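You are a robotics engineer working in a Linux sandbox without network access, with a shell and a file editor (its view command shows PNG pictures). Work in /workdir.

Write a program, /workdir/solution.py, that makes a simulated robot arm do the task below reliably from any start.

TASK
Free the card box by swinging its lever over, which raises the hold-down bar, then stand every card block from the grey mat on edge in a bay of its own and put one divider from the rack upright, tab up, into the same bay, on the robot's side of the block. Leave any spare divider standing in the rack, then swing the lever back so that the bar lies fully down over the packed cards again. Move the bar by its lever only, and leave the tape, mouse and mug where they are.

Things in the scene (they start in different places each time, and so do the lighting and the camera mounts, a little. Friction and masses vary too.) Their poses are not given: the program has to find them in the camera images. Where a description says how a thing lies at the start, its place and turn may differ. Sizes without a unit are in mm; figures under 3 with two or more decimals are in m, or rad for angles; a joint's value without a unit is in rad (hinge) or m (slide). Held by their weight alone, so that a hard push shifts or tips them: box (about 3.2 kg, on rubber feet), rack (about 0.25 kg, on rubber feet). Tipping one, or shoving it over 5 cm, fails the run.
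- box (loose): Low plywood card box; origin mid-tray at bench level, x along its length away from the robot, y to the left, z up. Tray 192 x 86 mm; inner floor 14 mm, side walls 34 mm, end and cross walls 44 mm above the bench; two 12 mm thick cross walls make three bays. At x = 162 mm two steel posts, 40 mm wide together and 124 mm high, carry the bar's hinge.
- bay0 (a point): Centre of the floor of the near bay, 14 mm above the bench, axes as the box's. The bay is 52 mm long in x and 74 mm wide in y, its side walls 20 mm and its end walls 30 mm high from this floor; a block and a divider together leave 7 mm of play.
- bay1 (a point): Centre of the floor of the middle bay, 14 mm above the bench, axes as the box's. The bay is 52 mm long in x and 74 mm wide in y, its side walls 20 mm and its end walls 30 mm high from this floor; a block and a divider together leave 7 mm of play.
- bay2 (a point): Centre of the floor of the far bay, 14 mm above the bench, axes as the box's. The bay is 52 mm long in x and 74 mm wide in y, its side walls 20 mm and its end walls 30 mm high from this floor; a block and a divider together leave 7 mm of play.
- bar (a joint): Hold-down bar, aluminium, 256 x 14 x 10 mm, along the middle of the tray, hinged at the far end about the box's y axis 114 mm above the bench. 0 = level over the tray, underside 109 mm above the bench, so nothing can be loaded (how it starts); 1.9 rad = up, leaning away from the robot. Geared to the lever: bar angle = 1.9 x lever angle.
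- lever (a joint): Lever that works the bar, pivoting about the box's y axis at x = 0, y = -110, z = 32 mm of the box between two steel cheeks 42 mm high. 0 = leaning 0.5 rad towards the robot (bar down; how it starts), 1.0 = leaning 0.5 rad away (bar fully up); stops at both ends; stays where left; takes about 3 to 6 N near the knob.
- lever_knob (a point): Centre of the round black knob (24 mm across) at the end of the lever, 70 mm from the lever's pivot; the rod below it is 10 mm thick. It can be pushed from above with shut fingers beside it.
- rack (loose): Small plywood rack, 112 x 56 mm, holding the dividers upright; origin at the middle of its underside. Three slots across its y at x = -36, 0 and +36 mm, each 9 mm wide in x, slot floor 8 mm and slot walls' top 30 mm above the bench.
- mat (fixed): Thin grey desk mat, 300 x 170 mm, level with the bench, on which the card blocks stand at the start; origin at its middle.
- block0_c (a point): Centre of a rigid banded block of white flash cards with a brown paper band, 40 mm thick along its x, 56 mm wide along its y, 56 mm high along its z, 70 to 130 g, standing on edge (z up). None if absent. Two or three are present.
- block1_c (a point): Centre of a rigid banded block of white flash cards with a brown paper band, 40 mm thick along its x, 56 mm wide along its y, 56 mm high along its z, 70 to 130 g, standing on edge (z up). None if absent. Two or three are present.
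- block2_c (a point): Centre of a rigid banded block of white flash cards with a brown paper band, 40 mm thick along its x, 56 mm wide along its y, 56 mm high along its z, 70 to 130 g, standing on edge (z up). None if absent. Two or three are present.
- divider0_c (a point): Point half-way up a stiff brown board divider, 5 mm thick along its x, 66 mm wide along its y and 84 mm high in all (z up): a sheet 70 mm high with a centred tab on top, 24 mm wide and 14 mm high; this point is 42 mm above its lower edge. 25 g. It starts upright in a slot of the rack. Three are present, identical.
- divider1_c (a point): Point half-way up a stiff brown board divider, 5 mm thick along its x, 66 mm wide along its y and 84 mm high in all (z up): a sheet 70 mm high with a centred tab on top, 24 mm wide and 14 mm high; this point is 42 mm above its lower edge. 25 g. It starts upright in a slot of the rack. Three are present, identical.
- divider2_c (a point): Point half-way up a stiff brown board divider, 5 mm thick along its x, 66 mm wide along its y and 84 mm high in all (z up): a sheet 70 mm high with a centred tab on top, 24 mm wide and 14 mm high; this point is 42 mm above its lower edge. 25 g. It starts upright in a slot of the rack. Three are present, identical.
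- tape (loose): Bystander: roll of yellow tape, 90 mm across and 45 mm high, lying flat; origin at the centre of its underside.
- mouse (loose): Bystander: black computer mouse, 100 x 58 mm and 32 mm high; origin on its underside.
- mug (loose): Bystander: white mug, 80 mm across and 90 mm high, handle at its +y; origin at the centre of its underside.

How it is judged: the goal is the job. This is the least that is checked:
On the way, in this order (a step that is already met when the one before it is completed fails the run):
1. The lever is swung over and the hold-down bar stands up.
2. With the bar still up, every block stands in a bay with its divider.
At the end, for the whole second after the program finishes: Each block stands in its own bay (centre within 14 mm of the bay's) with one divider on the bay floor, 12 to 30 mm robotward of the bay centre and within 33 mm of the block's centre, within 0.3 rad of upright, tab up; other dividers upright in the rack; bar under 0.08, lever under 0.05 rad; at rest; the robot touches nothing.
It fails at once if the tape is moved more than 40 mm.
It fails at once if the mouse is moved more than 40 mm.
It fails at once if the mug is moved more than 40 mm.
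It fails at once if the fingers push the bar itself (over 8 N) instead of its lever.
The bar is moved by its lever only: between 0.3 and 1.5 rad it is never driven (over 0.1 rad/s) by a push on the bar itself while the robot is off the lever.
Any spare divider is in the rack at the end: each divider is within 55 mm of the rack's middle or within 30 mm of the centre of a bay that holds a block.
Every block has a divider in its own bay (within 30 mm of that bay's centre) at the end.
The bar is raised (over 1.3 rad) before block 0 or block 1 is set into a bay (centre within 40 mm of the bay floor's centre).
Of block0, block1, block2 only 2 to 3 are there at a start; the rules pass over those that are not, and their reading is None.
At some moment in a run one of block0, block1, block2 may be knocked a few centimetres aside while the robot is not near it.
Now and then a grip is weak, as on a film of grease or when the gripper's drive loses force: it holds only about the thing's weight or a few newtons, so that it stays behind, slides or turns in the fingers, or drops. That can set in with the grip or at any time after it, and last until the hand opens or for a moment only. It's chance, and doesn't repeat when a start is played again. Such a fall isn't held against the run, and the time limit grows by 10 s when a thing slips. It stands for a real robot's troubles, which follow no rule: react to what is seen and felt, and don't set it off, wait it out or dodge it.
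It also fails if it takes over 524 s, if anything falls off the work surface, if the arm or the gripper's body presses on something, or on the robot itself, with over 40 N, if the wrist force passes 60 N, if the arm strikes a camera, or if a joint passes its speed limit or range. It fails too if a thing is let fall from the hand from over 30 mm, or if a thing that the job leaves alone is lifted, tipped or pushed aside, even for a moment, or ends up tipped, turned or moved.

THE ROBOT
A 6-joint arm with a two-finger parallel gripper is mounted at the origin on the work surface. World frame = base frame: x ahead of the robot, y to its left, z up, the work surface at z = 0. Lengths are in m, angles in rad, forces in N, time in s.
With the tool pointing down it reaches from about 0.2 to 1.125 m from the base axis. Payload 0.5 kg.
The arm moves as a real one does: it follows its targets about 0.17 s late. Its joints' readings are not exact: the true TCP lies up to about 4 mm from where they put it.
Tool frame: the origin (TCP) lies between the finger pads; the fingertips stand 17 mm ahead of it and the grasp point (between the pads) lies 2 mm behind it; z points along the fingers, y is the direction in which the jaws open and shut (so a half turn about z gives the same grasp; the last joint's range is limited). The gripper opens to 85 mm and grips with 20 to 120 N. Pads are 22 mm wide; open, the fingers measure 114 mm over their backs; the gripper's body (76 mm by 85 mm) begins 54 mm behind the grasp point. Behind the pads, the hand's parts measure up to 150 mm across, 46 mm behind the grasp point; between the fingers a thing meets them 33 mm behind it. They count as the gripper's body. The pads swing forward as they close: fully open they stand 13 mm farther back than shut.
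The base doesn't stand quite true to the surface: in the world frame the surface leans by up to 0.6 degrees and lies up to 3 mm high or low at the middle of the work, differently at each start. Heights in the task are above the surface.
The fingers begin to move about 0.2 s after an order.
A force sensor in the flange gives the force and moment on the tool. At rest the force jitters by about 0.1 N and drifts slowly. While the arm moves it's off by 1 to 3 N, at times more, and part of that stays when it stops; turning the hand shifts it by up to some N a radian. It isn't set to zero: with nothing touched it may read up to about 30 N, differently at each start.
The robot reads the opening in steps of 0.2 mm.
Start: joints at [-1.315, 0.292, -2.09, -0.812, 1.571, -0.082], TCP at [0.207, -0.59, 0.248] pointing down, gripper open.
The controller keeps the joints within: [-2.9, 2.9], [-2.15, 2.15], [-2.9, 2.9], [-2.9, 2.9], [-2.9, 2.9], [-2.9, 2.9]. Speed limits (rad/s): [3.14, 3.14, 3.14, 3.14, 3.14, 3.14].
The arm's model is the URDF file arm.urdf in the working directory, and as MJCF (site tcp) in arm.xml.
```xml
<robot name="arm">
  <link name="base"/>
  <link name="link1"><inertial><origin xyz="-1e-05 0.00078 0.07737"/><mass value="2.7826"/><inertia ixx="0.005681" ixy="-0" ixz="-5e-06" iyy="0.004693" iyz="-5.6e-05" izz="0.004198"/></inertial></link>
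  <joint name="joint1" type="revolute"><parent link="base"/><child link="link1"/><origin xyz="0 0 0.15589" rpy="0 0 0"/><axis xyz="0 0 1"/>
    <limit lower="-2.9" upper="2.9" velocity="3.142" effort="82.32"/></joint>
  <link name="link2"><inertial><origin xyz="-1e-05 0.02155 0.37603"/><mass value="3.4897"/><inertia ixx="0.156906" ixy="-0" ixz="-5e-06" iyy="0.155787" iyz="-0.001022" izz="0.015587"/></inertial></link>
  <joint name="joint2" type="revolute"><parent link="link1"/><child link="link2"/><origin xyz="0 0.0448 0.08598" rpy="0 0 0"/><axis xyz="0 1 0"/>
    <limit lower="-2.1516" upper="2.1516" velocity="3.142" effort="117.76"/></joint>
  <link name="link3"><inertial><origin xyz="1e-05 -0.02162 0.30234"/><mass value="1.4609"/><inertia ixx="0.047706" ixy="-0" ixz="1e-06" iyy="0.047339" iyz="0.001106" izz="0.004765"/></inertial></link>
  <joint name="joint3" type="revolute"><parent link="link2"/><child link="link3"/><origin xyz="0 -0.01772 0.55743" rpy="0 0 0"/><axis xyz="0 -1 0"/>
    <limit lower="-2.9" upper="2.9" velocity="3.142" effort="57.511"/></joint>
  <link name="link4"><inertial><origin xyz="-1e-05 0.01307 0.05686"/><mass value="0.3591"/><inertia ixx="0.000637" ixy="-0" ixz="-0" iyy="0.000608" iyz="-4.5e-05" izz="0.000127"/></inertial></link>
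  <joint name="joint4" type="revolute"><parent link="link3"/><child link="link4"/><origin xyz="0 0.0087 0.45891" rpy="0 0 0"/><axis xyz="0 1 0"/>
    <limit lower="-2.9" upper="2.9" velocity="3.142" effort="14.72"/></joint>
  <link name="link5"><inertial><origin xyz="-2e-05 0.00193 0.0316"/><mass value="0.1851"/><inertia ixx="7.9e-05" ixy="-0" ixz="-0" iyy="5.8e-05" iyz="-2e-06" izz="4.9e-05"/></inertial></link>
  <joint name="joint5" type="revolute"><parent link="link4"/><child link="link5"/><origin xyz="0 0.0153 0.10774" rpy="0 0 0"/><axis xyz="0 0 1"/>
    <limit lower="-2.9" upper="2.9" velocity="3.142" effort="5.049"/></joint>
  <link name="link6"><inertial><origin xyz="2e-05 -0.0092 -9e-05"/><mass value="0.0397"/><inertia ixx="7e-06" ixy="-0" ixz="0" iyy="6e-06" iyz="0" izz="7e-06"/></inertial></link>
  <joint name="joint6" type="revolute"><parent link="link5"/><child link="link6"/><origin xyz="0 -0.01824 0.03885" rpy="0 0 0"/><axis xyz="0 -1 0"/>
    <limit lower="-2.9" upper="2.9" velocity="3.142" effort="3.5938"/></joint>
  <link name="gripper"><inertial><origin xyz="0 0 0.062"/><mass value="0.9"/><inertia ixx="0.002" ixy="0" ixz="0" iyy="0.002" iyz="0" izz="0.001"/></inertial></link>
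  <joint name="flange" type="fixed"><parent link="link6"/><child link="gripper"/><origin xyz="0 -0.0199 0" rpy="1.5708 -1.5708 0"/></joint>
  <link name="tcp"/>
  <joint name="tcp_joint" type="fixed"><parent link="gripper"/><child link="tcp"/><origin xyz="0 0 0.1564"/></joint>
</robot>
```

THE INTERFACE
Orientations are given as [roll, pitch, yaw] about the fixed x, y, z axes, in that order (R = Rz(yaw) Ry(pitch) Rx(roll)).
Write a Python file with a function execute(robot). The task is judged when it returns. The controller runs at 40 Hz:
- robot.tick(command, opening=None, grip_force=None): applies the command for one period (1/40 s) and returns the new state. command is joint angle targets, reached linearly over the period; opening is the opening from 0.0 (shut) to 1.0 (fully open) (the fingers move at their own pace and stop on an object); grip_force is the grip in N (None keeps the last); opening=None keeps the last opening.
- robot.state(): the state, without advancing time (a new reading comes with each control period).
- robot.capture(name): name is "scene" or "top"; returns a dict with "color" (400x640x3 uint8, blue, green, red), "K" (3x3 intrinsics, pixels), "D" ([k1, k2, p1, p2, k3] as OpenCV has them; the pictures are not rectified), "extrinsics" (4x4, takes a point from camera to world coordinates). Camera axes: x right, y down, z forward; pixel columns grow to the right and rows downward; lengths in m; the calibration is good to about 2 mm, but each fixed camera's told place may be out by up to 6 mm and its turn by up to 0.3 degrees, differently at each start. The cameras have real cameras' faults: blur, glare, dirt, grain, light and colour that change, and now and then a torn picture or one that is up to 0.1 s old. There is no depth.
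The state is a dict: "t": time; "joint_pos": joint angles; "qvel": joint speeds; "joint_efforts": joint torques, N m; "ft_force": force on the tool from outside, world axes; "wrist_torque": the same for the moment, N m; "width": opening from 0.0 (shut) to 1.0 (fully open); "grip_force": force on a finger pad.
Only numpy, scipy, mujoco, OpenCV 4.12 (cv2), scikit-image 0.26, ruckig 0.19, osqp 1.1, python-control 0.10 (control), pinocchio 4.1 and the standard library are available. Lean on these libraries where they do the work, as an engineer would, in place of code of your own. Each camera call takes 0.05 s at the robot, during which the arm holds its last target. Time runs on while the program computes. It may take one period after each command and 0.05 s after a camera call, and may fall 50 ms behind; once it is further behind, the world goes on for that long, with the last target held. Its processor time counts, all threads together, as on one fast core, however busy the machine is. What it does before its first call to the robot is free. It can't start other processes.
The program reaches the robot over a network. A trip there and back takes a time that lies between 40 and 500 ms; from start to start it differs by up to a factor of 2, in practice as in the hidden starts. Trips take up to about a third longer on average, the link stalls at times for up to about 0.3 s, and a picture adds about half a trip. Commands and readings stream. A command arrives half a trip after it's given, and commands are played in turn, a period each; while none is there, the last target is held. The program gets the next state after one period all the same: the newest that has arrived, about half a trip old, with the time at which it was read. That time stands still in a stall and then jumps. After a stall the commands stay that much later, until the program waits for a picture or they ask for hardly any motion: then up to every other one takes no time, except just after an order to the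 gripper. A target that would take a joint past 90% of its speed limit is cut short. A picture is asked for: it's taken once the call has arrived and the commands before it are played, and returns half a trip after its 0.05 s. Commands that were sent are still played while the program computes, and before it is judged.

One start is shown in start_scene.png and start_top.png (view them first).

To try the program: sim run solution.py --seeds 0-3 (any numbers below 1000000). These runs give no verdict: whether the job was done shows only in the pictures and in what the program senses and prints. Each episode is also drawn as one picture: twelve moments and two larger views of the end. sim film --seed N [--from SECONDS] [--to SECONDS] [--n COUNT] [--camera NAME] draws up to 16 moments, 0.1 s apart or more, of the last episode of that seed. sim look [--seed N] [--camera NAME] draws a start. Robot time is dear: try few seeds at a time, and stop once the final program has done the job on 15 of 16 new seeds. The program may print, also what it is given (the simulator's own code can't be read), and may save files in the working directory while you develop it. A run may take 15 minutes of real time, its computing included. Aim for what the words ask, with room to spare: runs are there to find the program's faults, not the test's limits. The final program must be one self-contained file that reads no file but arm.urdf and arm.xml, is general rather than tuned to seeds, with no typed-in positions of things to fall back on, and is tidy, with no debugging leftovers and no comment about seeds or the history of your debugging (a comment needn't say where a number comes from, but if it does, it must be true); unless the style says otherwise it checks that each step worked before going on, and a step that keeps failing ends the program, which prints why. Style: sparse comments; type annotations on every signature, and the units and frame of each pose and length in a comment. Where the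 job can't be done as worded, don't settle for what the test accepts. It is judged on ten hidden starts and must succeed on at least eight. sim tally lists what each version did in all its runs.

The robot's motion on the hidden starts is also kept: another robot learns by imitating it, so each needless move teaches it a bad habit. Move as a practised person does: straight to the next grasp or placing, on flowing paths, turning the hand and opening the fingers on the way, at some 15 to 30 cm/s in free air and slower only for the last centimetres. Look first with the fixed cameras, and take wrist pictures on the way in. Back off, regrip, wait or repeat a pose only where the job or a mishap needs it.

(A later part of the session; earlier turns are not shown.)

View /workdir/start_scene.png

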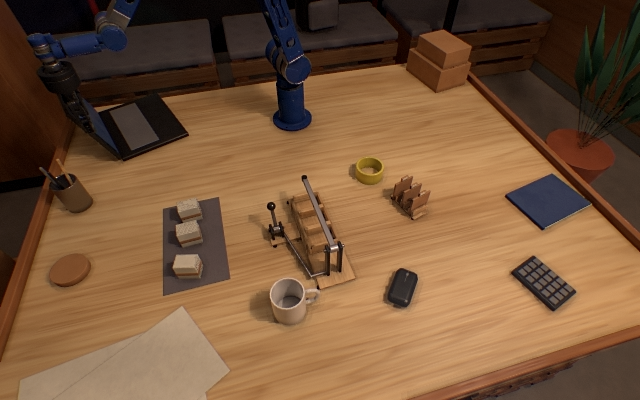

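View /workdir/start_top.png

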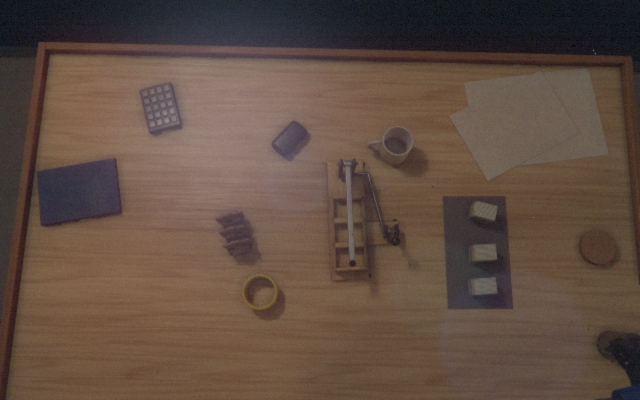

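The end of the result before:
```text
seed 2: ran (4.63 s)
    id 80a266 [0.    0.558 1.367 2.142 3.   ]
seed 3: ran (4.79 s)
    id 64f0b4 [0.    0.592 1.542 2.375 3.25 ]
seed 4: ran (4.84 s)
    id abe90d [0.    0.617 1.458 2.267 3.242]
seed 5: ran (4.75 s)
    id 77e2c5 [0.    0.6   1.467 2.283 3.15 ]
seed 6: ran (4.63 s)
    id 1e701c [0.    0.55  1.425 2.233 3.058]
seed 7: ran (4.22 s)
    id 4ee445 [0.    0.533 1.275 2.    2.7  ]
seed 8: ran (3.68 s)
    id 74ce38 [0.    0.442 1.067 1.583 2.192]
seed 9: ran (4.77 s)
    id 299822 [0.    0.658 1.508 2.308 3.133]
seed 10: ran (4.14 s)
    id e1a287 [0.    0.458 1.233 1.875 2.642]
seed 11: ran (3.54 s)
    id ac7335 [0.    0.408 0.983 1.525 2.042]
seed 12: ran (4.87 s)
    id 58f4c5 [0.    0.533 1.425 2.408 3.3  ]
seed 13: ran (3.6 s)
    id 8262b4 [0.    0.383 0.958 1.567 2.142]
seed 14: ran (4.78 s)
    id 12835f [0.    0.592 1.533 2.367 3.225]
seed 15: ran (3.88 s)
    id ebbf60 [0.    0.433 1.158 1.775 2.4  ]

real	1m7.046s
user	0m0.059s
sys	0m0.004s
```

```bash
cd /workdir/dev; cat > common.py <<'E'
import pickle, numpy as np, cv2
IDS=['a3eff1','d3c90a']+[l.split()[1] for l in open('/workdir/dev/ids.txt') if 'id ' in l]
def load(i): return pickle.load(open(f'/workdir/dev/data/g_{IDS[i]}.pkl','rb'))
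def proj(c,P):
    T=np.array(c['extrinsics']); K=np.array(c['K']); k1,k2,p1,p2,k3=c['D']
    q=(P-T[:3,3])@T[:3,:3]; x=q[...,0]/q[...,2]; y=q[...,1]/q[...,2]; r=x*x+y*y
    f=1+r*(k1+r*(k2+r*k3))
    return np.stack([K[0,0]*(x*f+2*p1*x*y+p2*(r+2*x*x))+K[0,2],K[1,1]*(y*f+p1*(r+2*y*y)+2*p2*x*y)+K[1,2]],-1)
E
python -c "
from common import *
for n,(x0,y0,x1,y1) in dict(scene=(140,110,480,330),top=(140,110,520,350)).items():
    ims=[np.mean([c['color'] for c in load(i)[n]],0).astype(np.uint8)[y0:y1,x0:x1] for i in range(16)]
    m=np.vstack([np.hstack(ims[i:i+4]) for i in (0,4,8,12)])
    cv2.imwrite(f'/tmp/z_{n}.png',cv2.resize(m,None,fx=1.4,fy=1.4,interpolation=cv2.INTER_CUBIC))
for i in range(16):
  d=load(i); print(i,[ (round(float(np.std(d[n][0]['color'].astype(float)-d[n][1]['color'])),1), np.round(d[n][0]['color'].mean()/d[n][1]['color'].mean(),3)) for n in ('scene','top')])
"
```

View /tmp/z_scene.png

View /tmp/z_top.png

```text
0 [(13.3, np.float64(0.99)), (4.0, np.float64(1.124))]
1 [(4.7, np.float64(1.031)), (10.4, np.float64(1.294))]
2 [(3.7, np.float64(1.007)), (17.3, np.float64(0.595))]
3 [(4.0, np.float64(0.996)), (3.2, np.float64(1.097))]
4 [(8.9, np.float64(1.009)), (4.2, np.float64(0.883))]
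5 [(7.4, np.float64(1.002)), (5.6, np.float64(1.189))]
6 [(4.6, np.float64(1.037)), (5.1, np.float64(1.008))]
7 [(1.9, np.float64(1.003)), (3.1, np.float64(1.085))]
8 [(1.9, np.float64(1.025)), (6.5, np.float64(1.012))]
9 [(2.0, np.float64(1.0)), (4.8, np.float64(1.0))]
10 [(1.9, np.float64(1.018)), (1.8, np.float64(1.0))]
11 [(1.9, np.float64(1.027)), (19.8, np.float64(0.985))]
12 [(2.0, np.float64(0.999)), (1.8, np.float64(1.0))]
13 [(2.5, np.float64(1.026)), (4.7, np.float64(0.864))]
14 [(9.5, np.float64(0.988)), (7.4, np.float64(0.795))]
15 [(3.4, np.float64(0.999)), (2.2, np.float64(0.959))]
```

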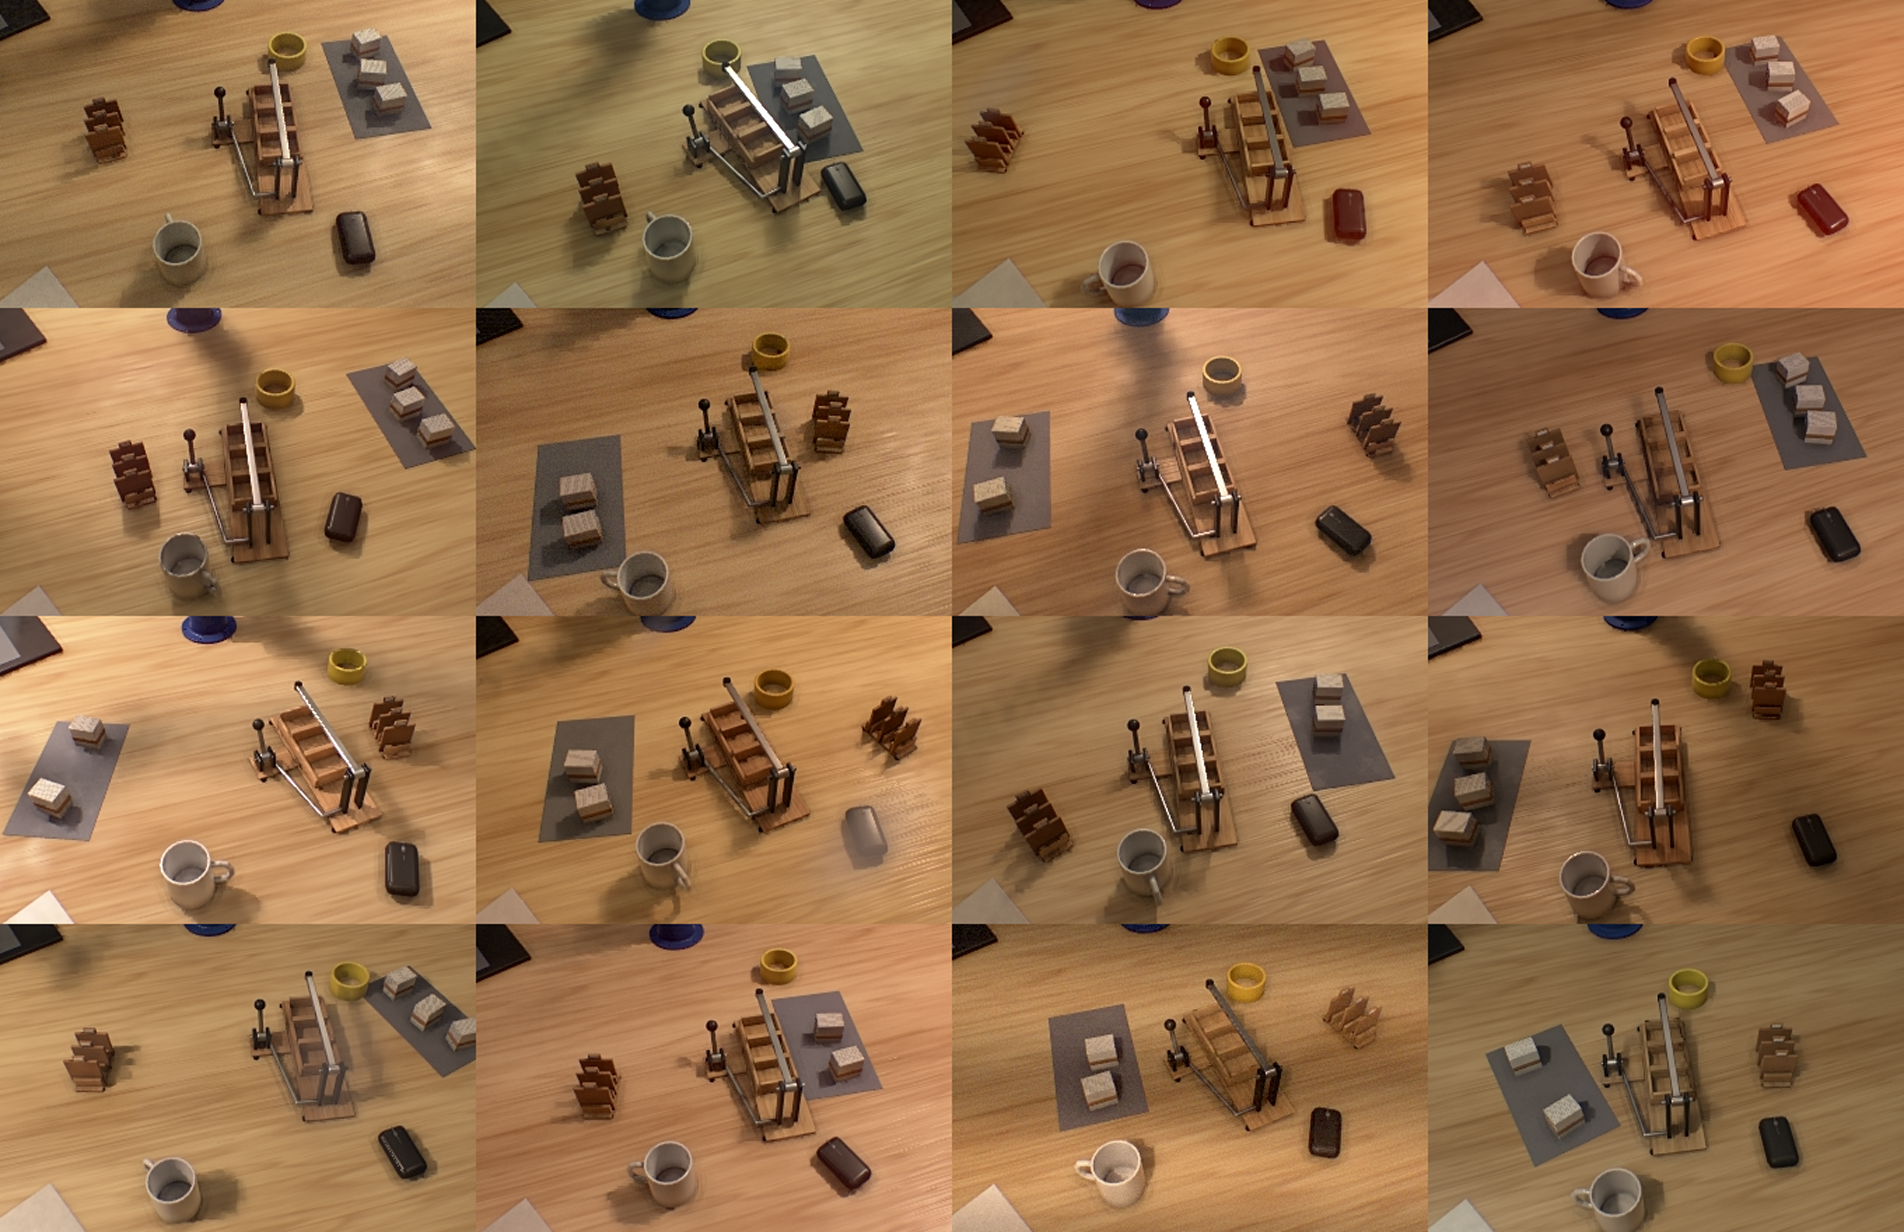

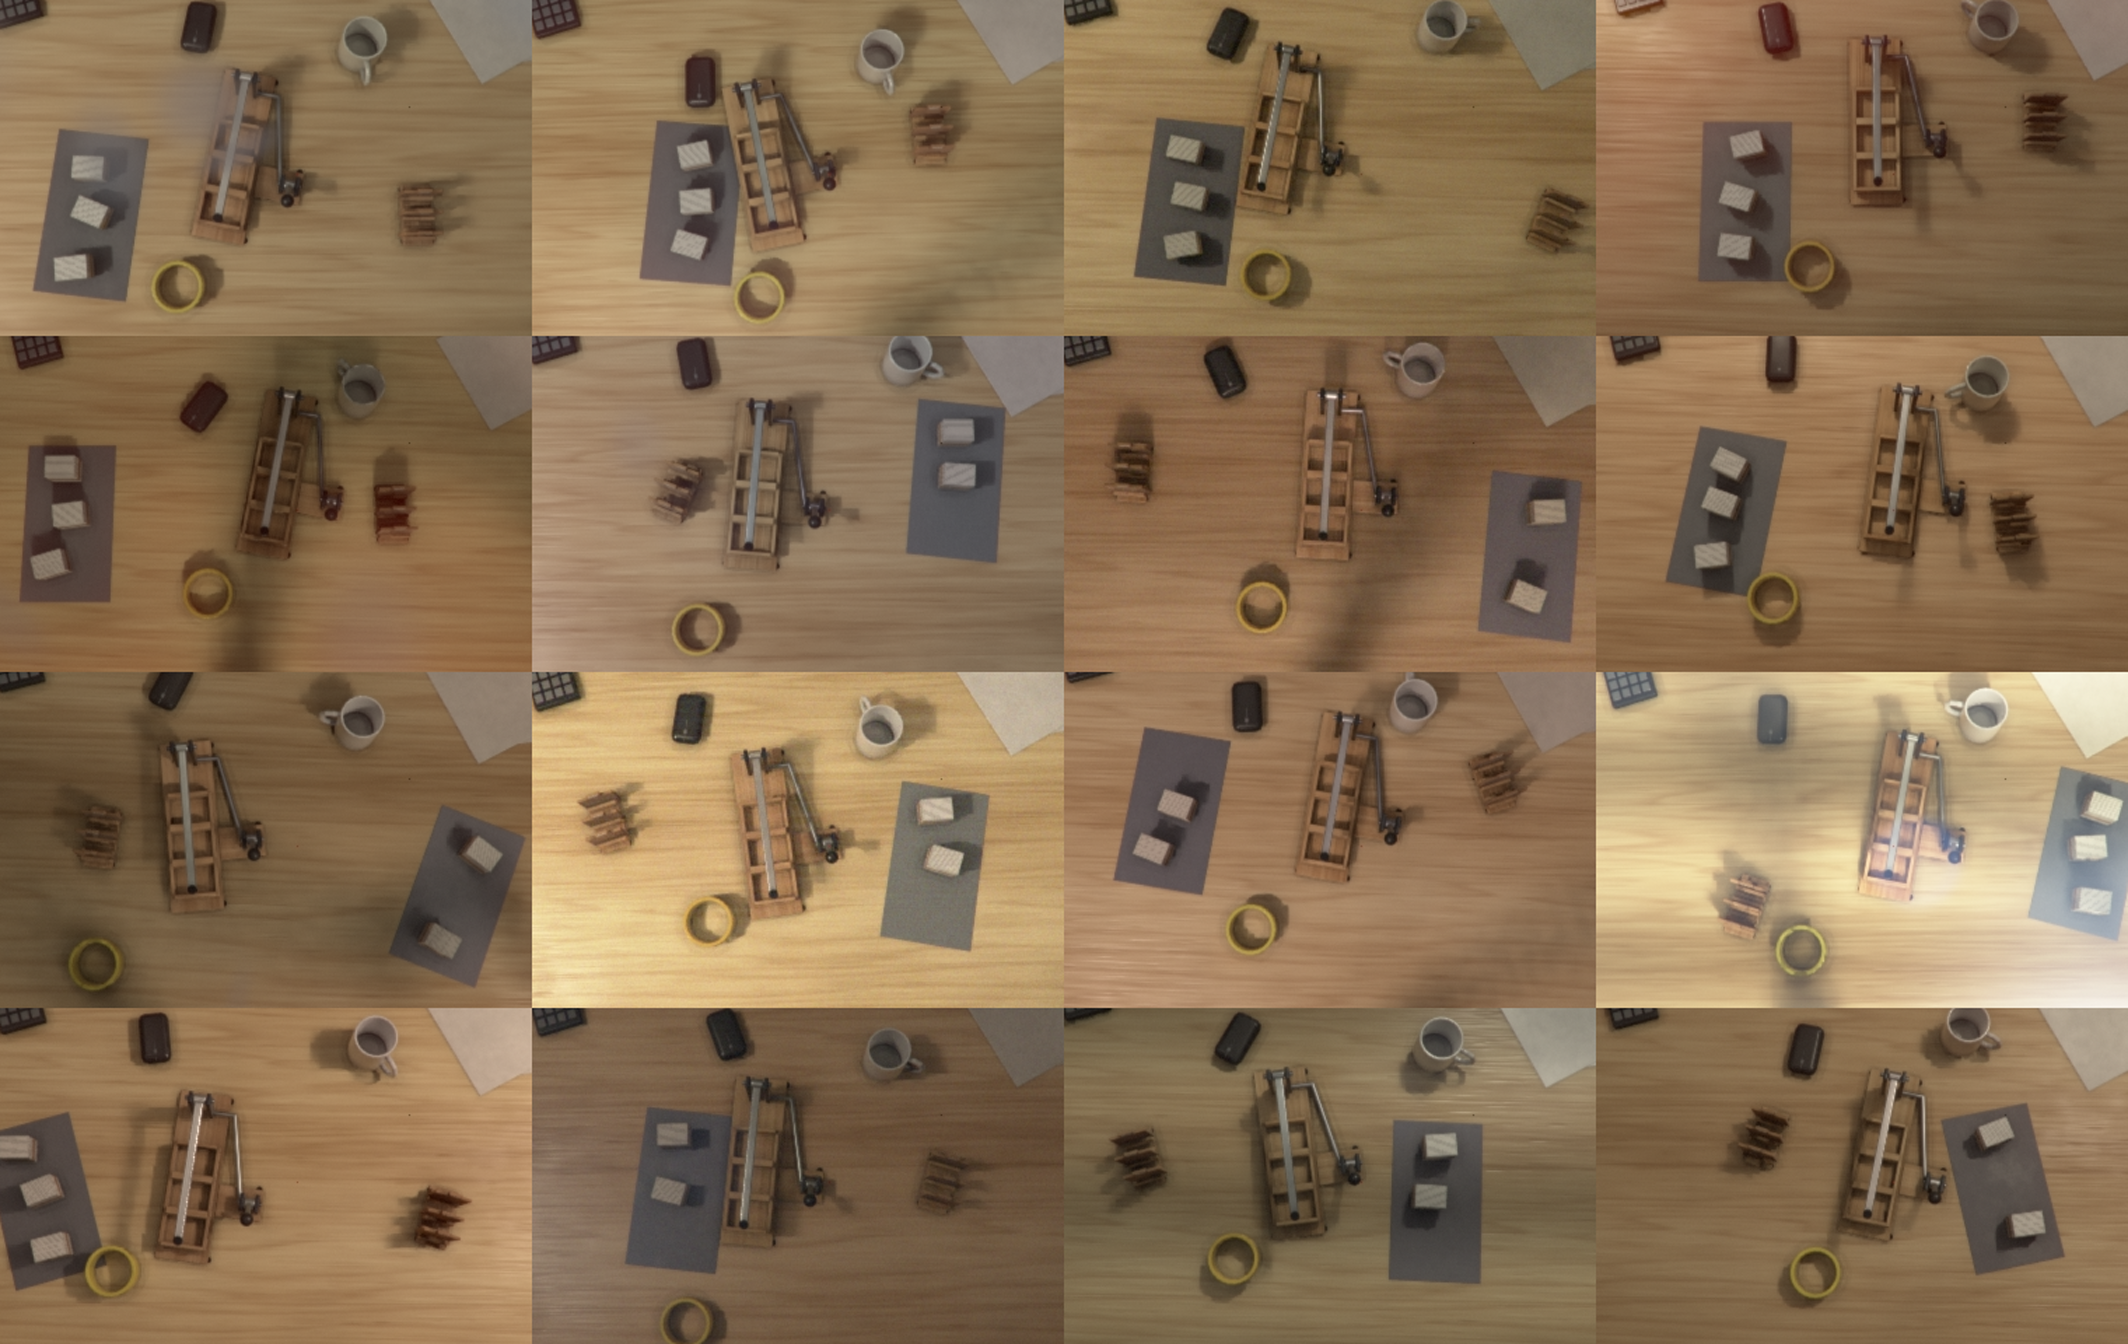

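```bash
cd /workdir/dev; cat > vis.py <<'E'
from __future__ import annotations

import itertools
from dataclasses import dataclass, field
from typing import Any, Callable, Sequence

import cv2
import mujoco
import numpy as np
from scipy.spatial.transform import Rotation

Array = np.ndarray
MM = 1e-3

cv2.setNumThreads(1)


# ---------------------------------------------------------------- geometry
# A pose is a 4x4 matrix in m that takes a thing's own frame to the world frame.

def pose(xyz: Sequence[float] = (0, 0, 0), yaw: float = 0.0, pitch: float = 0.0, roll: float = 0.0) -> Array:
    out = np.eye(4)
    out[:3, :3] = Rotation.from_euler("xyz", [roll, pitch, yaw]).as_matrix()
    out[:3, 3] = xyz
    return out


def apply(frame: Array, points: Any) -> Array:
    return np.asarray(points, float) @ frame[:3, :3].T + frame[:3, 3]


def local(frame: Array, points: Any) -> Array:
    return (np.asarray(points, float) - frame[:3, 3]) @ frame[:3, :3]


def heading(frame: Array) -> float:
    return float(np.arctan2(frame[1, 0], frame[0, 0]))


def nudged(frame: Array, step: Array) -> Array:
    """Shift (m) and turn (rad, about its origin) a pose; step is 6 values in world axes."""
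    out = frame.copy()
    out[:3, :3] = Rotation.from_rotvec(step[3:]).as_matrix() @ frame[:3, :3]
    out[:3, 3] += step[:3]
    return out


@dataclass
class Part:
    """A cuboid, or a ball: pose of its centre in the owner's frame, half sizes in m."""
    frame: Array
    half: Array
    ball: bool = False
    weight: float = 1.0


def cuboid(x: tuple[float, float], y: tuple[float, float], z: tuple[float, float],
           base: Array | None = None, weight: float = 1.0) -> Part:
    """Ranges in mm, in the frame `base` or else the owner's."""
    span = np.array([x, y, z]) * MM
    frame = pose(span.mean(1))
    return Part(frame if base is None else base @ frame, (span[:, 1] - span[:, 0]) / 2, weight=weight)


def placed(parts: Sequence[Part], frame: Array) -> list[Part]:
    return [Part(frame @ p.frame, p.half, p.ball, p.weight) for p in parts]


# ---------------------------------------------------------------- models of the things

BAY_X = (-64 * MM, 0.0, 64 * MM)  # bay centres, box frame
SLOT_X = (-36 * MM, 0.0, 36 * MM)  # slot centres, rack frame
LEVER_PIVOT = np.array([0, -110, 32]) * MM  # box frame
LEVER_LENGTH = 70 * MM


def knob_point(lever: float) -> Array:
    """Centre of the knob in m, box frame."""
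    return LEVER_PIVOT + LEVER_LENGTH * np.array([np.sin(lever - 0.5), 0, np.cos(lever - 0.5)])


def moving_parts(lever: float) -> list[Part]:
    """Bar, lever rod and knob in the box frame."""
    hinge = pose(np.array([162, 0, 114]) * MM, pitch=1.9 * lever)
    return [cuboid((-256, -8), (-7, 7), (-5, 5), hinge),
            cuboid((-4, 4), (-5, 5), (14, 58), pose(LEVER_PIVOT, pitch=lever - 0.5)),
            Part(pose(knob_point(lever)), np.full(3, 12 * MM), ball=True, weight=2.0)]


TRAY = [cuboid((-96, 96), (-43, 43), (8, 14), weight=0.0),
        *(cuboid((-96, 96), y, (14, 34)) for y in ((-43, -37), (37, 43))),
        *(cuboid(x, (-37, 37), (14, 44)) for x in ((-96, -90), (-38, -26), (26, 38), (90, 96))),
        *(cuboid((154, 170), y, (10, 124)) for y in ((-20, -12), (12, 20)))]
BLOCK = [cuboid((-20, 20), (-28, 28), (-28, 28))]
DIVIDER = [cuboid((-2.5, 2.5), (-33, 33), (-42, 28)), cuboid((-2.5, 2.5), (-12, 12), (28, 42))]
RACK = [cuboid((-56, 56), (-28, 28), (2, 8))]
MAT = [cuboid((-150, 150), (-85, 85), (-0.1, 0))]


# ---------------------------------------------------------------- pictures

class View:
    """One picture with its calibration; colours are kept as logarithms, which cancels the exposure."""

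    def __init__(self, shot: dict[str, Any]) -> None:
        self.intrinsics = np.asarray(shot["K"], float)
        self.distortion = np.asarray(shot["D"], float)
        self.frame = np.asarray(shot["extrinsics"], float)
        self.eye = self.frame[:3, 3]  # m, world
        colour = cv2.GaussianBlur(np.asarray(shot["color"], np.float32), (0, 0), 0.6)
        self.log = np.log(colour + 0.25 * np.median(colour[::8, ::8], axis=(0, 1)) + 1.0)

    def project(self, points: Array) -> Array:
        """World points in m to pixels."""
        p = local(self.frame, points)
        x, y = p[..., 0] / p[..., 2], p[..., 1] / p[..., 2]
        k1, k2, p1, p2, k3 = self.distortion
        r = np.minimum(x * x + y * y, 1.5)
        gain = 1 + r * (k1 + r * (k2 + r * k3))
        u = x * gain + 2 * p1 * x * y + p2 * (r + 2 * x * x)
        v = y * gain + 2 * p2 * x * y + p1 * (r + 2 * y * y)
        return np.stack([u, v], -1) * self.intrinsics.diagonal()[:2] + self.intrinsics[:2, 2]

    def sample(self, pixels: Array, smooth: bool = False) -> Array:
        grid = pixels.reshape(len(pixels), -1, 2).astype(np.float32)
        values = cv2.remap(self.log, grid, None, cv2.INTER_CUBIC if smooth else cv2.INTER_LINEAR, borderMode=cv2.BORDER_REPLICATE)
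        return values.reshape(*pixels.shape[:-1], 3)


def hidden(points: Array, eye: Array, parts: Sequence[Part]) -> Array:
    """Which world points lie behind or inside one of the parts."""
    out = np.zeros(points.shape[:-1], bool)
    for part in parts:
        start = local(part.frame, points)
        ray = local(part.frame, eye) - start + 1e-12
        half = part.half * (0.8 if part.ball else 1.0) - 0.05 * MM
        a, b = (-half - start) / ray, (half - start) / ray
        enter, leave = np.minimum(a, b).max(-1), np.maximum(a, b).min(-1)
        out |= (half.min() > 0) & (leave > np.maximum(enter, 0))
    return out


def outline(parts: Sequence[Part], eye: Array, blockers: Sequence[Part]) -> tuple[Array, Array]:
    """Visible edges cut into short pieces: (pieces x 4 world points in m, their weights)."""
    pieces, weights = [], []
    along = (np.arange(4) + 0.5) / 4
    for part in parts:
        if part.weight == 0:
            continue
        if part.ball:
            sight = eye - part.frame[:3, 3]
            side = np.cross(sight, [1, 0, 0])
            axes = np.array([side, np.cross(sight, side)])
            axes *= part.half[0] / np.linalg.norm(axes, axis=1, keepdims=True)
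            angle = (np.arange(10)[:, None] + along) * np.pi / 5
            pieces.append(part.frame[:3, 3] + np.stack([np.cos(angle), np.sin(angle)], -1) @ axes)
            weights += [0.5 * part.weight] * 10
            continue
        for axis, a, b in itertools.product(range(3), (-1, 1), (-1, 1)):
            length = 2 * part.half[axis]
            if length < 9 * MM:
                continue
            count = max(1, round(length / (18 * MM)))
            points = np.empty((count, 4, 3))
            points[..., axis] = ((np.arange(count)[:, None] + along) / count - 0.5) * (length - 2 * MM)
            points[..., axis - 1], points[..., axis - 2] = a * part.half[axis - 1], b * part.half[axis - 2]
            pieces.append(apply(part.frame, points))
            weights += [part.weight * length / count / (18 * MM)] * count
    points, weight = np.concatenate(pieces), np.array(weights)
    seen = hidden(points, eye, [*parts, *blockers]).sum(1) <= 1
    return points[seen], weight[seen]


class EdgeScore:
    """How well a model's edges lie on a picture's, for small changes of its pose."""
    STEP = 0.25  # pixels

    def __init__(self, view: View, parts: Sequence[Part], frame: Array, blockers: Sequence[Part],
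                 reach: float) -> None:
        points, self.weight = outline(placed(parts, frame), view.eye, blockers)
        if not len(points):
            points, self.weight = frame[:3, 3] + np.linspace(0, MM, 12).reshape(1, 4, 3), np.zeros(1)
        pixels = view.project(points)
        tangent = pixels[:, -1] - pixels[:, 0]
        length = np.linalg.norm(tangent, axis=1) + 1e-9
        self.weight = self.weight * np.minimum(1.0, length / 3)
        normal = tangent[:, ::-1] * [1, -1] / length[:, None]
        middle = points.mean(1)
        slope = np.stack([((view.project(middle + MM * e) - view.project(middle)) * normal).sum(1) / MM
                          for e in np.eye(3)], 1)
        self.jacobian = np.hstack([slope, np.cross(middle - frame[:3, 3], slope)])
        self.middle = int(reach / self.STEP)
        offsets = np.arange(-self.middle - 2, self.middle + 3) * self.STEP
        profile = view.sample(pixels[:, :, None] + normal[:, None, None] * offsets[:, None], True).mean(1)
        contrast = np.linalg.norm(profile[:, 4:] - profile[:, :-4], axis=-1)
        self.response = np.log1p((contrast / 0.08) ** 2) / 2

    def __call__(self, steps: Array) -> Array:
        at = np.clip(steps @ self.jacobian.T / self.STEP + self.middle, 0, 2 * self.middle - 1e-6)
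        index, rows = at.astype(int), np.arange(len(self.weight))
        low, high = self.response[rows, index], self.response[rows, index + 1]
        return (low + (high - low) * (at - index)) @ self.weight


@dataclass
class Fit:
    frame: Array
    score: float  # summed edge response above that of the surroundings
    seen: float  # summed weight of the visible edge pieces

    @property
    def quality(self) -> float:
        return self.score / max(self.seen, 4.0)


def fit(views: Sequence[View], parts: Sequence[Part], frame: Array, spread: Sequence[float],
        blockers: Sequence[Part] = (), draws: int = 600) -> Fit:
    """Refine a pose; spread is its uncertainty along (m) and about (rad) the world axes."""
    rng = np.random.default_rng(0)
    sigma = np.asarray(spread, float)
    moved = np.zeros(6)
    for width in (1.0, 0.25):
        reach = 4 + width * 1200 * (sigma[:3].max() + 0.03 * sigma[3:].max())
        scores = [EdgeScore(view, parts, frame, blockers, reach) for view in views]
        best, shape = np.zeros(6), np.diag(sigma * width)
        for round_ in range(6):
            steps = best + rng.standard_normal((draws if round_ == 0 else 200, 6)) @ shape
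            steps[0] = best
            value = sum(s(steps) for s in scores) - 0.25 * (((moved + steps) / (sigma + 1e-9)) ** 2).sum(1)
            elite = steps[np.argsort(-value)[:16]]
            best = elite[0]
            shape = np.linalg.qr((elite - best) / 4, mode="r")
        frame, moved = nudged(frame, best), moved + best
    total = sum(s(best[None])[0] - s.response.mean(1) @ s.weight for s in scores)
    return Fit(frame, float(total), float(sum(s.weight.sum() for s in scores)))


def flat(xy: float, turn: float) -> tuple[float, ...]:
    """Spread of a thing that rests on the bench, in m and rad."""
    return xy, xy, 0.0, 0.0, 0.0, turn


# ---------------------------------------------------------------- search over the bench

CELL = 3 * MM
GRID_X = np.arange(0.15, 0.98, CELL)  # m, world: the bench within reach
GRID_Y = np.arange(-0.66, 0.66, CELL)


def plan(view: View, height: float) -> Array:
    """The picture as it maps onto the level plane at `height` m, indexed [x, y]."""
    x, y = np.meshgrid(GRID_X, GRID_Y, indexing="ij")
    return view.sample(view.project(np.stack([x, y, np.full_like(x, height)], -1)))


def search(views: Sequence[View], lines: dict[float, list[tuple[float, ...]]], yaws: Array, count: int) -> list[Array]:
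    """Likely poses of a thing from its level edges: {height: [(x0, y0, x1, y1)]}, mm, along its axes."""
    tensor = {}
    for height in lines:
        for i, view in enumerate(views):
            image = plan(view, height * MM)
            gx, gy = (cv2.Sobel(image, cv2.CV_32F, a, 1 - a) / 8 for a in (0, 1))
            xx, xy, yy = (np.einsum("ijk,ijk->ij", a, b) for a, b in ((gx, gx), (gx, gy), (gy, gy)))
            norm = xx + yy + 0.06 ** 2
            pair = np.stack([(xx - yy) / norm, 2 * xy / norm])
            tensor[height] = tensor.get(height, 0) + np.stack([cv2.GaussianBlur(p, (0, 0), 0.8) for p in pair])
    pad, shape = 64, (len(GRID_X), len(GRID_Y))
    totals = np.zeros((len(yaws), *shape), np.float32)
    for total, yaw in zip(totals, yaws):
        turn = pose(yaw=yaw)[:2, :2]
        for height, segments in lines.items():
            across = np.pad(float(np.cos(2 * yaw)) * tensor[height][0] + float(np.sin(2 * yaw)) * tensor[height][1], pad)
            for x0, y0, x1, y1 in segments:
                add = np.add if x0 == x1 else np.subtract
                points = np.linspace((x0, y0), (x1, y1), max(2, round(np.hypot(x1 - x0, y1 - y0) / 14)))
                for i, j in np.rint(points @ turn.T * MM / CELL).astype(int) + pad:
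                    add(total, across[i:i + shape[0], j:j + shape[1]], out=total)
    best, found = totals.max(0), []
    for _ in range(count):
        i, j = np.unravel_index(best.argmax(), shape)
        found.append(pose((GRID_X[i], GRID_Y[j], 0), yaws[totals[:, i, j].argmax()]))
        best[max(0, i - 6):i + 7, max(0, j - 6):j + 7] = -np.inf
    return found
E
cat > t1.py <<'E'
from common import *
from vis import *
import time
lines={117:[(-85,y,150,y) for y in (-7,7)],44:[(x,-35,x,35) for x in (-93,-38,-26,26,38,93)],34:[(-90,y,90,y) for y in (-40,40)],93:[(x,-114,x,-106) for x in (-45,-22)]+[(-38,y,-30,y) for y in (-122,-98)]}
res={}
for i in range(16):
    d=load(i); V=[View(d[n][0]) for n in ('scene','top')]
    t=time.process_time()
    c=search(V,lines,np.arange(-0.7,0.71,0.035),3); t1=time.process_time()
    M=TRAY+moving_parts(0)
    F=[[fit([v],M,f,flat(.005,.02)) for v in V] for f in c]
    b=max(F,key=lambda f:f[0].score+f[1].score)
    print(i,[round(f[0].score+f[1].score) for f in F],[(np.round(f.frame[:2,3]*1e3,1).tolist(),round(heading(f.frame),3),round(f.quality,2)) for f in b],round(t1-t,2),round(time.process_time()-t1,2))
    res[i]=[f.frame for f in b]
pickle.dump(res,open('box.pkl','wb'))
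# average rectified pictures
out=[]
for k,n in enumerate(('scene','top')):
  row=[]
  for z in (0.008,0.044,0.119):
    x,y=np.meshgrid(np.arange(210,-140,-.4)*MM,np.arange(70,-150,-.4)*MM,indexing='ij')
    acc=0
    for i in range(16):
        c=load(i)[n][0]
        px=proj(c,apply(res[i][k],np.stack([x,y,x*0+z],-1))).astype(np.float32)
        im=cv2.remap(c['color'].astype(np.float32),px,None,cv2.INTER_CUBIC); acc=acc+im/im.mean()
    im=np.clip(acc/16*120,0,255).astype(np.uint8)
    for v in range(-140,210,20): cv2.line(im,(0,int((210-v)/.4)),(12,int((210-v)/.4)),(0,255,0)); cv2.putText(im,str(v),(14,int((210-v)/.4)+4),0,.35,(0,0,0))
    for v in range(-140,70,20): cv2.line(im,(int((70-v)/.4),0),(int((70-v)/.4),12),(0,255,0)); cv2.putText(im,str(v),(int((70-v)/.4)-10,24),0,.35,(0,0,0))
    row.append(im)
  out.append(np.hstack(row))
cv2.imwrite('/tmp/m.png',np.vstack(out))
E
export OMP_NUM_THREADS=1; python t1.py
```

View /tmp/m.png

```text
0 [236, 110, 201] [([491.7, 61.9], -0.201, 0.79), ([506.6, 60.4], -0.199, 0.41)] 0.31 0.13
1 [167, 92, 150] [([495.2, 57.1], 0.18, 0.63), ([498.5, 71.0], 0.179, 0.31)] 0.26 0.13
2 [260, 125, 117] [([550.6, 103.7], -0.168, 0.76), ([558.3, 99.5], -0.167, 0.59)] 0.26 0.13
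3 [256, 118, 255] [([552.8, -2.8], 0.028, 0.69), ([549.8, -6.4], 0.029, 0.68)] 0.25 0.13
4 [314, 283, 167] [([535.6, 1.0], -0.165, 0.96), ([544.4, 3.7], -0.169, 0.65)] 0.25 0.13
5 [243, 124, 116] [([508.2, 72.3], -0.079, 0.73), ([509.3, 75.9], -0.089, 0.58)] 0.24 0.13
6 [273, 128, 252] [([542.1, 2.3], -0.046, 0.86), ([541.0, 0.1], -0.048, 0.62)] 0.25 0.13
7 [245, 108, 244] [([537.3, -34.8], -0.112, 0.64), ([545.6, -40.0], -0.11, 0.64)] 0.24 0.12
8 [201, 173, 92] [([509.7, 118.9], 0.111, 0.58), ([499.9, 118.5], 0.114, 0.54)] 0.26 0.12
9 [213, 93, 66] [([495.9, 58.3], 0.111, 0.71), ([505.3, 57.9], 0.108, 0.46)] 0.25 0.13
10 [270, 126, 249] [([542.5, -5.4], -0.148, 0.9), ([540.5, -10.4], -0.144, 0.52)] 0.25 0.13
11 [248, 131, 124] [([528.5, -48.9], -0.185, 0.97), ([522.6, -45.1], -0.184, 0.38)] 0.26 0.13
12 [206, 96, 165] [([482.1, 132.1], -0.134, 0.46), ([475.3, 137.2], -0.129, 0.65)] 0.26 0.14
13 [242, 114, 243] [([499.8, 92.3], -0.1, 0.78), ([509.3, 97.2], -0.098, 0.52)] 0.28 0.14
14 [209, 99, 160] [([500.8, 67.9], 0.147, 0.54), ([499.6, 69.8], 0.148, 0.64)] 0.25 0.13
15 [247, 207, 157] [([512.9, -9.4], -0.187, 0.66), ([509.2, -6.8], -0.181, 0.65)] 0.27 0.14
```

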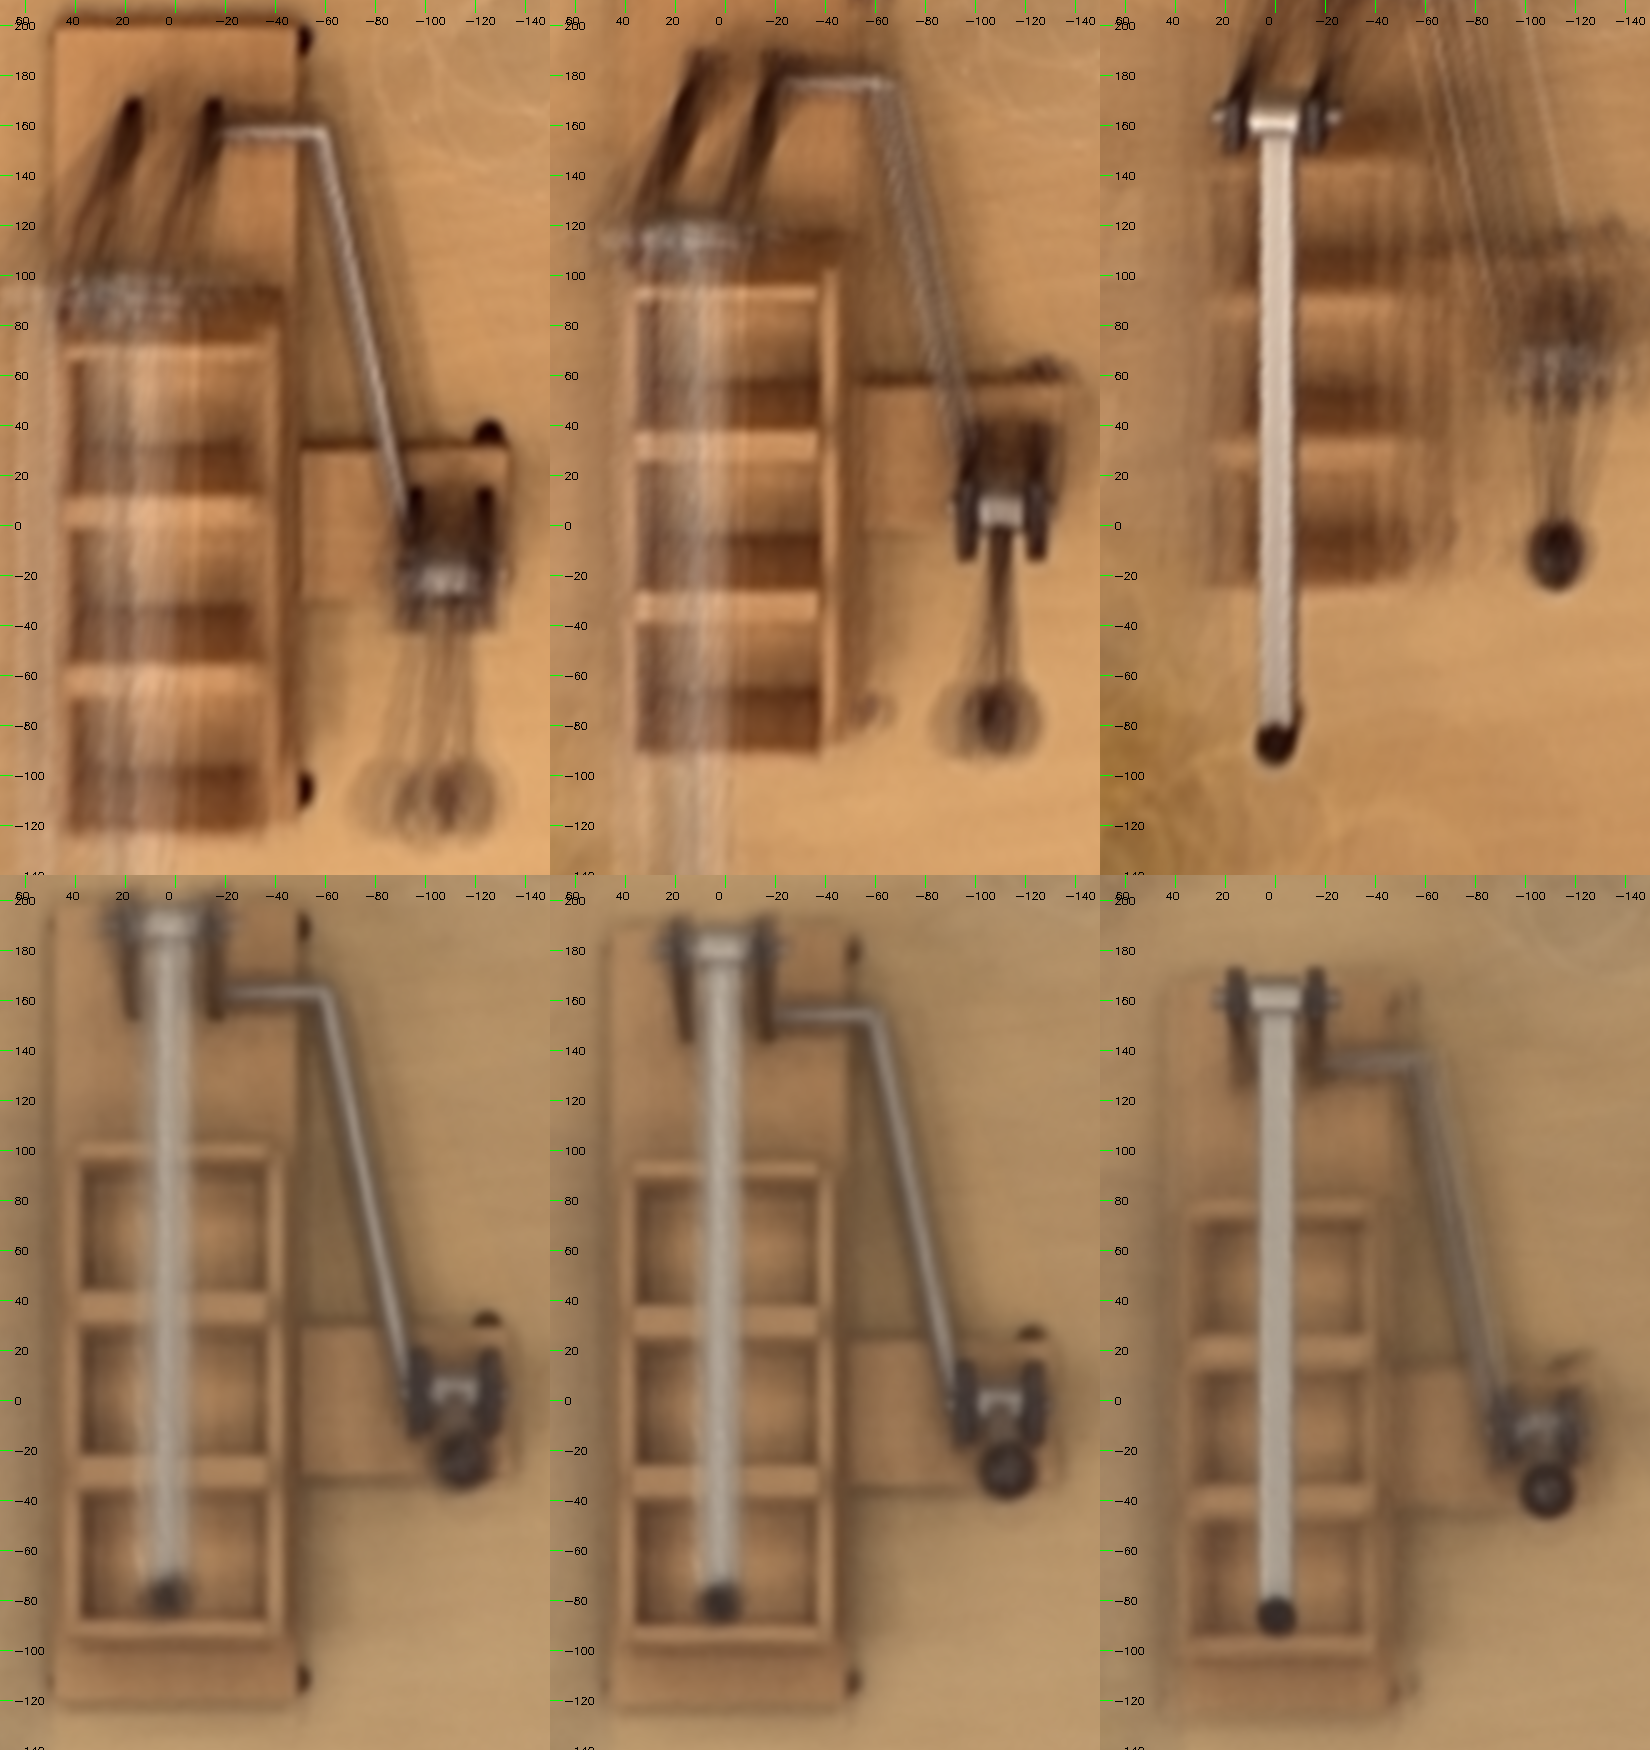

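```bash
cd /workdir/dev; cat > t2.py <<'E'
from common import *
from vis import *
import time
lines={78:[(x+d,-30,x+d,30) for x in (-36,0,36) for d in (-2,2)],30:[(x,-25,x,25) for x in (-44,44)],8:[(x,-25,x,25) for x in (-56,56)]+[(-50,y,50,y) for y in (-28,28)]}
M=RACK+[p for x in SLOT_X for p in placed(DIVIDER,pose((x,0,.05)))]
res={};resb={}
for i in range(16):
    d=load(i); V=[View(d[n][0]) for n in ('scene','top')]
    t=time.process_time()
    c=search(V,lines,np.arange(-1.5,1.6,0.1),12); t1=time.process_time()
    F=[[fit([v],M,f,flat(.005,.05)) for v in V] for f in c]
    b=max(F,key=lambda f:f[0].score+f[1].score)
    print(i,[round(f[0].score+f[1].score) for f in F],[(np.round(f.frame[:2,3]*1e3,1).tolist(),round(heading(f.frame),3),round(f.quality,2)) for f in b],round(t1-t,2),round(time.process_time()-t1,2))
    res[i]=[f.frame for f in b]
    c=search(V,{0:[(x,-80,x,80) for x in (-150,150)]+[(-145,y,145,y) for y in (-85,85)]},np.arange(-.7,.7,0.035),3)
    F=[[fit([v],MAT,f,flat(.005,.02)) for v in V] for f in c]
    b=max(F,key=lambda f:f[0].score+f[1].score)
    print('   mat',[round(f[0].score+f[1].score) for f in F],[(np.round(f.frame[:2,3]*1e3,1).tolist(),round(heading(f.frame),3),round(f.quality,2)) for f in b])
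pickle.dump(res,open('rack.pkl','wb'))
E
export OMP_NUM_THREADS=1; python t2.py
```

```text
0 [38, 41, 76, 32, 40, 34, 48, 35, 32, 35, 44, 40] [([413.2, -282.5], -0.033, 0.81), ([431.1, -287.3], 0.007, 0.17)] 0.29 0.44
   mat [190, 160, 129] [([422.7, 320.5], -0.122, 0.98), ([439.4, 316.5], -0.12, 0.84)]
1 [36, 35, 32, 24, 45, 36, 39, 30, 44, 27, 23, 96] [([582.8, -251.0], 0.042, 1.09), ([579.2, -235.1], 0.067, 0.17)] 0.23 0.41
   mat [179, 144, 111] [([463.4, 195.7], -0.097, 0.95), ([455.3, 206.9], -0.095, 0.76)]
2 [68, 42, 39, 43, 36, 44, 37, 32, 41, 41, 37, 61] [([428.5, -419.5], -0.398, 0.56), ([426.9, -434.6], -0.373, 0.24)] 0.15 0.27
   mat [215, 176, 132] [([448.6, 257.5], -0.084, 1.05), ([457.4, 253.5], -0.086, 1.01)]
3 [48, 51, 76, 43, 51, 49, 57, 43, 82, 46, 38, 36] [([595.5, -311.8], -0.03, 0.66), ([593.4, -320.6], 0.011, 0.36)] 0.16 0.28
   mat [133, 86, 95] [([435.9, 237.0], 0.035, 0.65), ([432.8, 236.0], 0.023, 0.62)]
4 [78, 70, 81, 77, 65, 69, 78, 71, 63, 111, 66, 104] [([496.0, -225.8], 0.048, 1.09), ([511.5, -218.3], -0.008, 0.36)] 0.18 0.28
   mat [200, 176, 139] [([473.9, 393.0], 0.011, 1.02), ([484.3, 391.6], 0.011, 0.89)]
5 [53, 40, 79, 44, 32, 35, 43, 32, 49, 33, 33, 35] [([533.8, 216.1], -0.389, 0.82), ([538.9, 212.9], -0.388, 0.2)] 0.15 0.26
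   mat [184, 159, 111] [([556.7, -310.7], -0.113, 1.08), ([552.0, -304.9], -0.122, 0.68)]
6 [74, 52, 56, 37, 52, 45, 47, 48, 44, 39, 30, 46] [([579.0, 364.6], -0.029, 0.7), ([580.4, 361.2], 0.032, 0.18)] 0.15 0.31
   mat [147, 88, 99] [([435.5, -381.7], -0.11, 0.82), ([432.1, -382.4], -0.111, 0.58)]
7 [47, 53, 41, 41, 40, 48, 34, 46, 73, 53, 44, 47] [([482.4, -252.1], 0.125, 0.6), ([492.6, -254.8], 0.112, 0.45)] 0.15 0.29
   mat [188, 155, 119] [([493.0, 280.0], -0.157, 0.99), ([501.8, 271.4], -0.152, 0.81)]
8 [55, 42, 38, 61, 58, 45, 40, 29, 21, 32, 46, 33] [([831.0, 451.9], -1.239, 0.36), ([827.8, 452.1], -1.274, 0.35)] 0.17 0.29
   mat [160, 109, 112] [([430.6, -377.8], -0.353, 0.91), ([422.3, -381.7], -0.35, 0.62)]
9 [53, 68, 55, 46, 31, 38, 27, 49, 32, 22, 16, 51] [([563.7, 358.2], 0.289, 0.55), ([575.2, 355.5], 0.347, 0.19)] 0.16 0.29
   mat [210, 180, 126] [([465.9, -255.9], -0.189, 1.2), ([475.0, -256.9], -0.19, 0.81)]
10 [49, 57, 53, 51, 64, 41, 37, 54, 44, 72, 47, 59] [([617.4, -315.3], 0.344, 0.91), ([616.7, -308.9], 0.352, 0.17)] 0.18 0.28
   mat [226, 89, 144] [([546.4, 299.3], -0.141, 1.24), ([545.3, 292.4], -0.14, 0.92)]
11 [44, 62, 55, 59, 62, 51, 47, 87, 67, 38, 31, 54] [([397.7, 225.6], -0.282, 0.83), ([390.2, 234.4], -0.288, 0.31)] 0.21 0.28
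   mat [173, 118, 112] [([492.1, -415.0], -0.263, 1.13), ([488.6, -412.0], -0.264, 0.53)]
12 [72, 36, 52, 28, 31, 28, 30, 24, 58, 26, 39, 49] [([442.9, -325.6], -0.32, 0.55), ([439.8, -317.8], -0.311, 0.33)] 0.16 0.27
   mat [189, 128, 114] [([475.2, 404.7], 0.289, 0.93), ([469.2, 412.5], 0.28, 0.88)]
13 [62, 46, 61, 29, 38, 28, 26, 33, 45, 33, 46, 44] [([490.1, -260.8], -0.216, 0.6), ([497.8, -275.7], -0.297, 0.18)] 0.16 0.28
   mat [151, 90, 82] [([486.2, 226.8], -0.12, 0.86), ([496.0, 233.4], -0.112, 0.6)]
14 [63, 51, 57, 41, 38, 49, 44, 46, 43, 42, 39, 54] [([521.0, 342.2], 0.308, 0.36), ([517.6, 349.6], 0.295, 0.37)] 0.16 0.29
   mat [198, 131, 167] [([455.0, -204.7], -0.023, 1.08), ([454.1, -203.8], -0.022, 0.82)]
15 [73, 62, 56, 49, 72, 64, 65, 70, 62, 52, 62, 63] [([548.1, -52.1], 1.392, 0.38), ([558.3, -55.9], 1.378, 0.47)] 0.16 0.28
   mat [178, 115, 114] [([491.9, -246.5], 0.213, 0.89), ([486.8, -244.2], 0.217, 0.81)]
```

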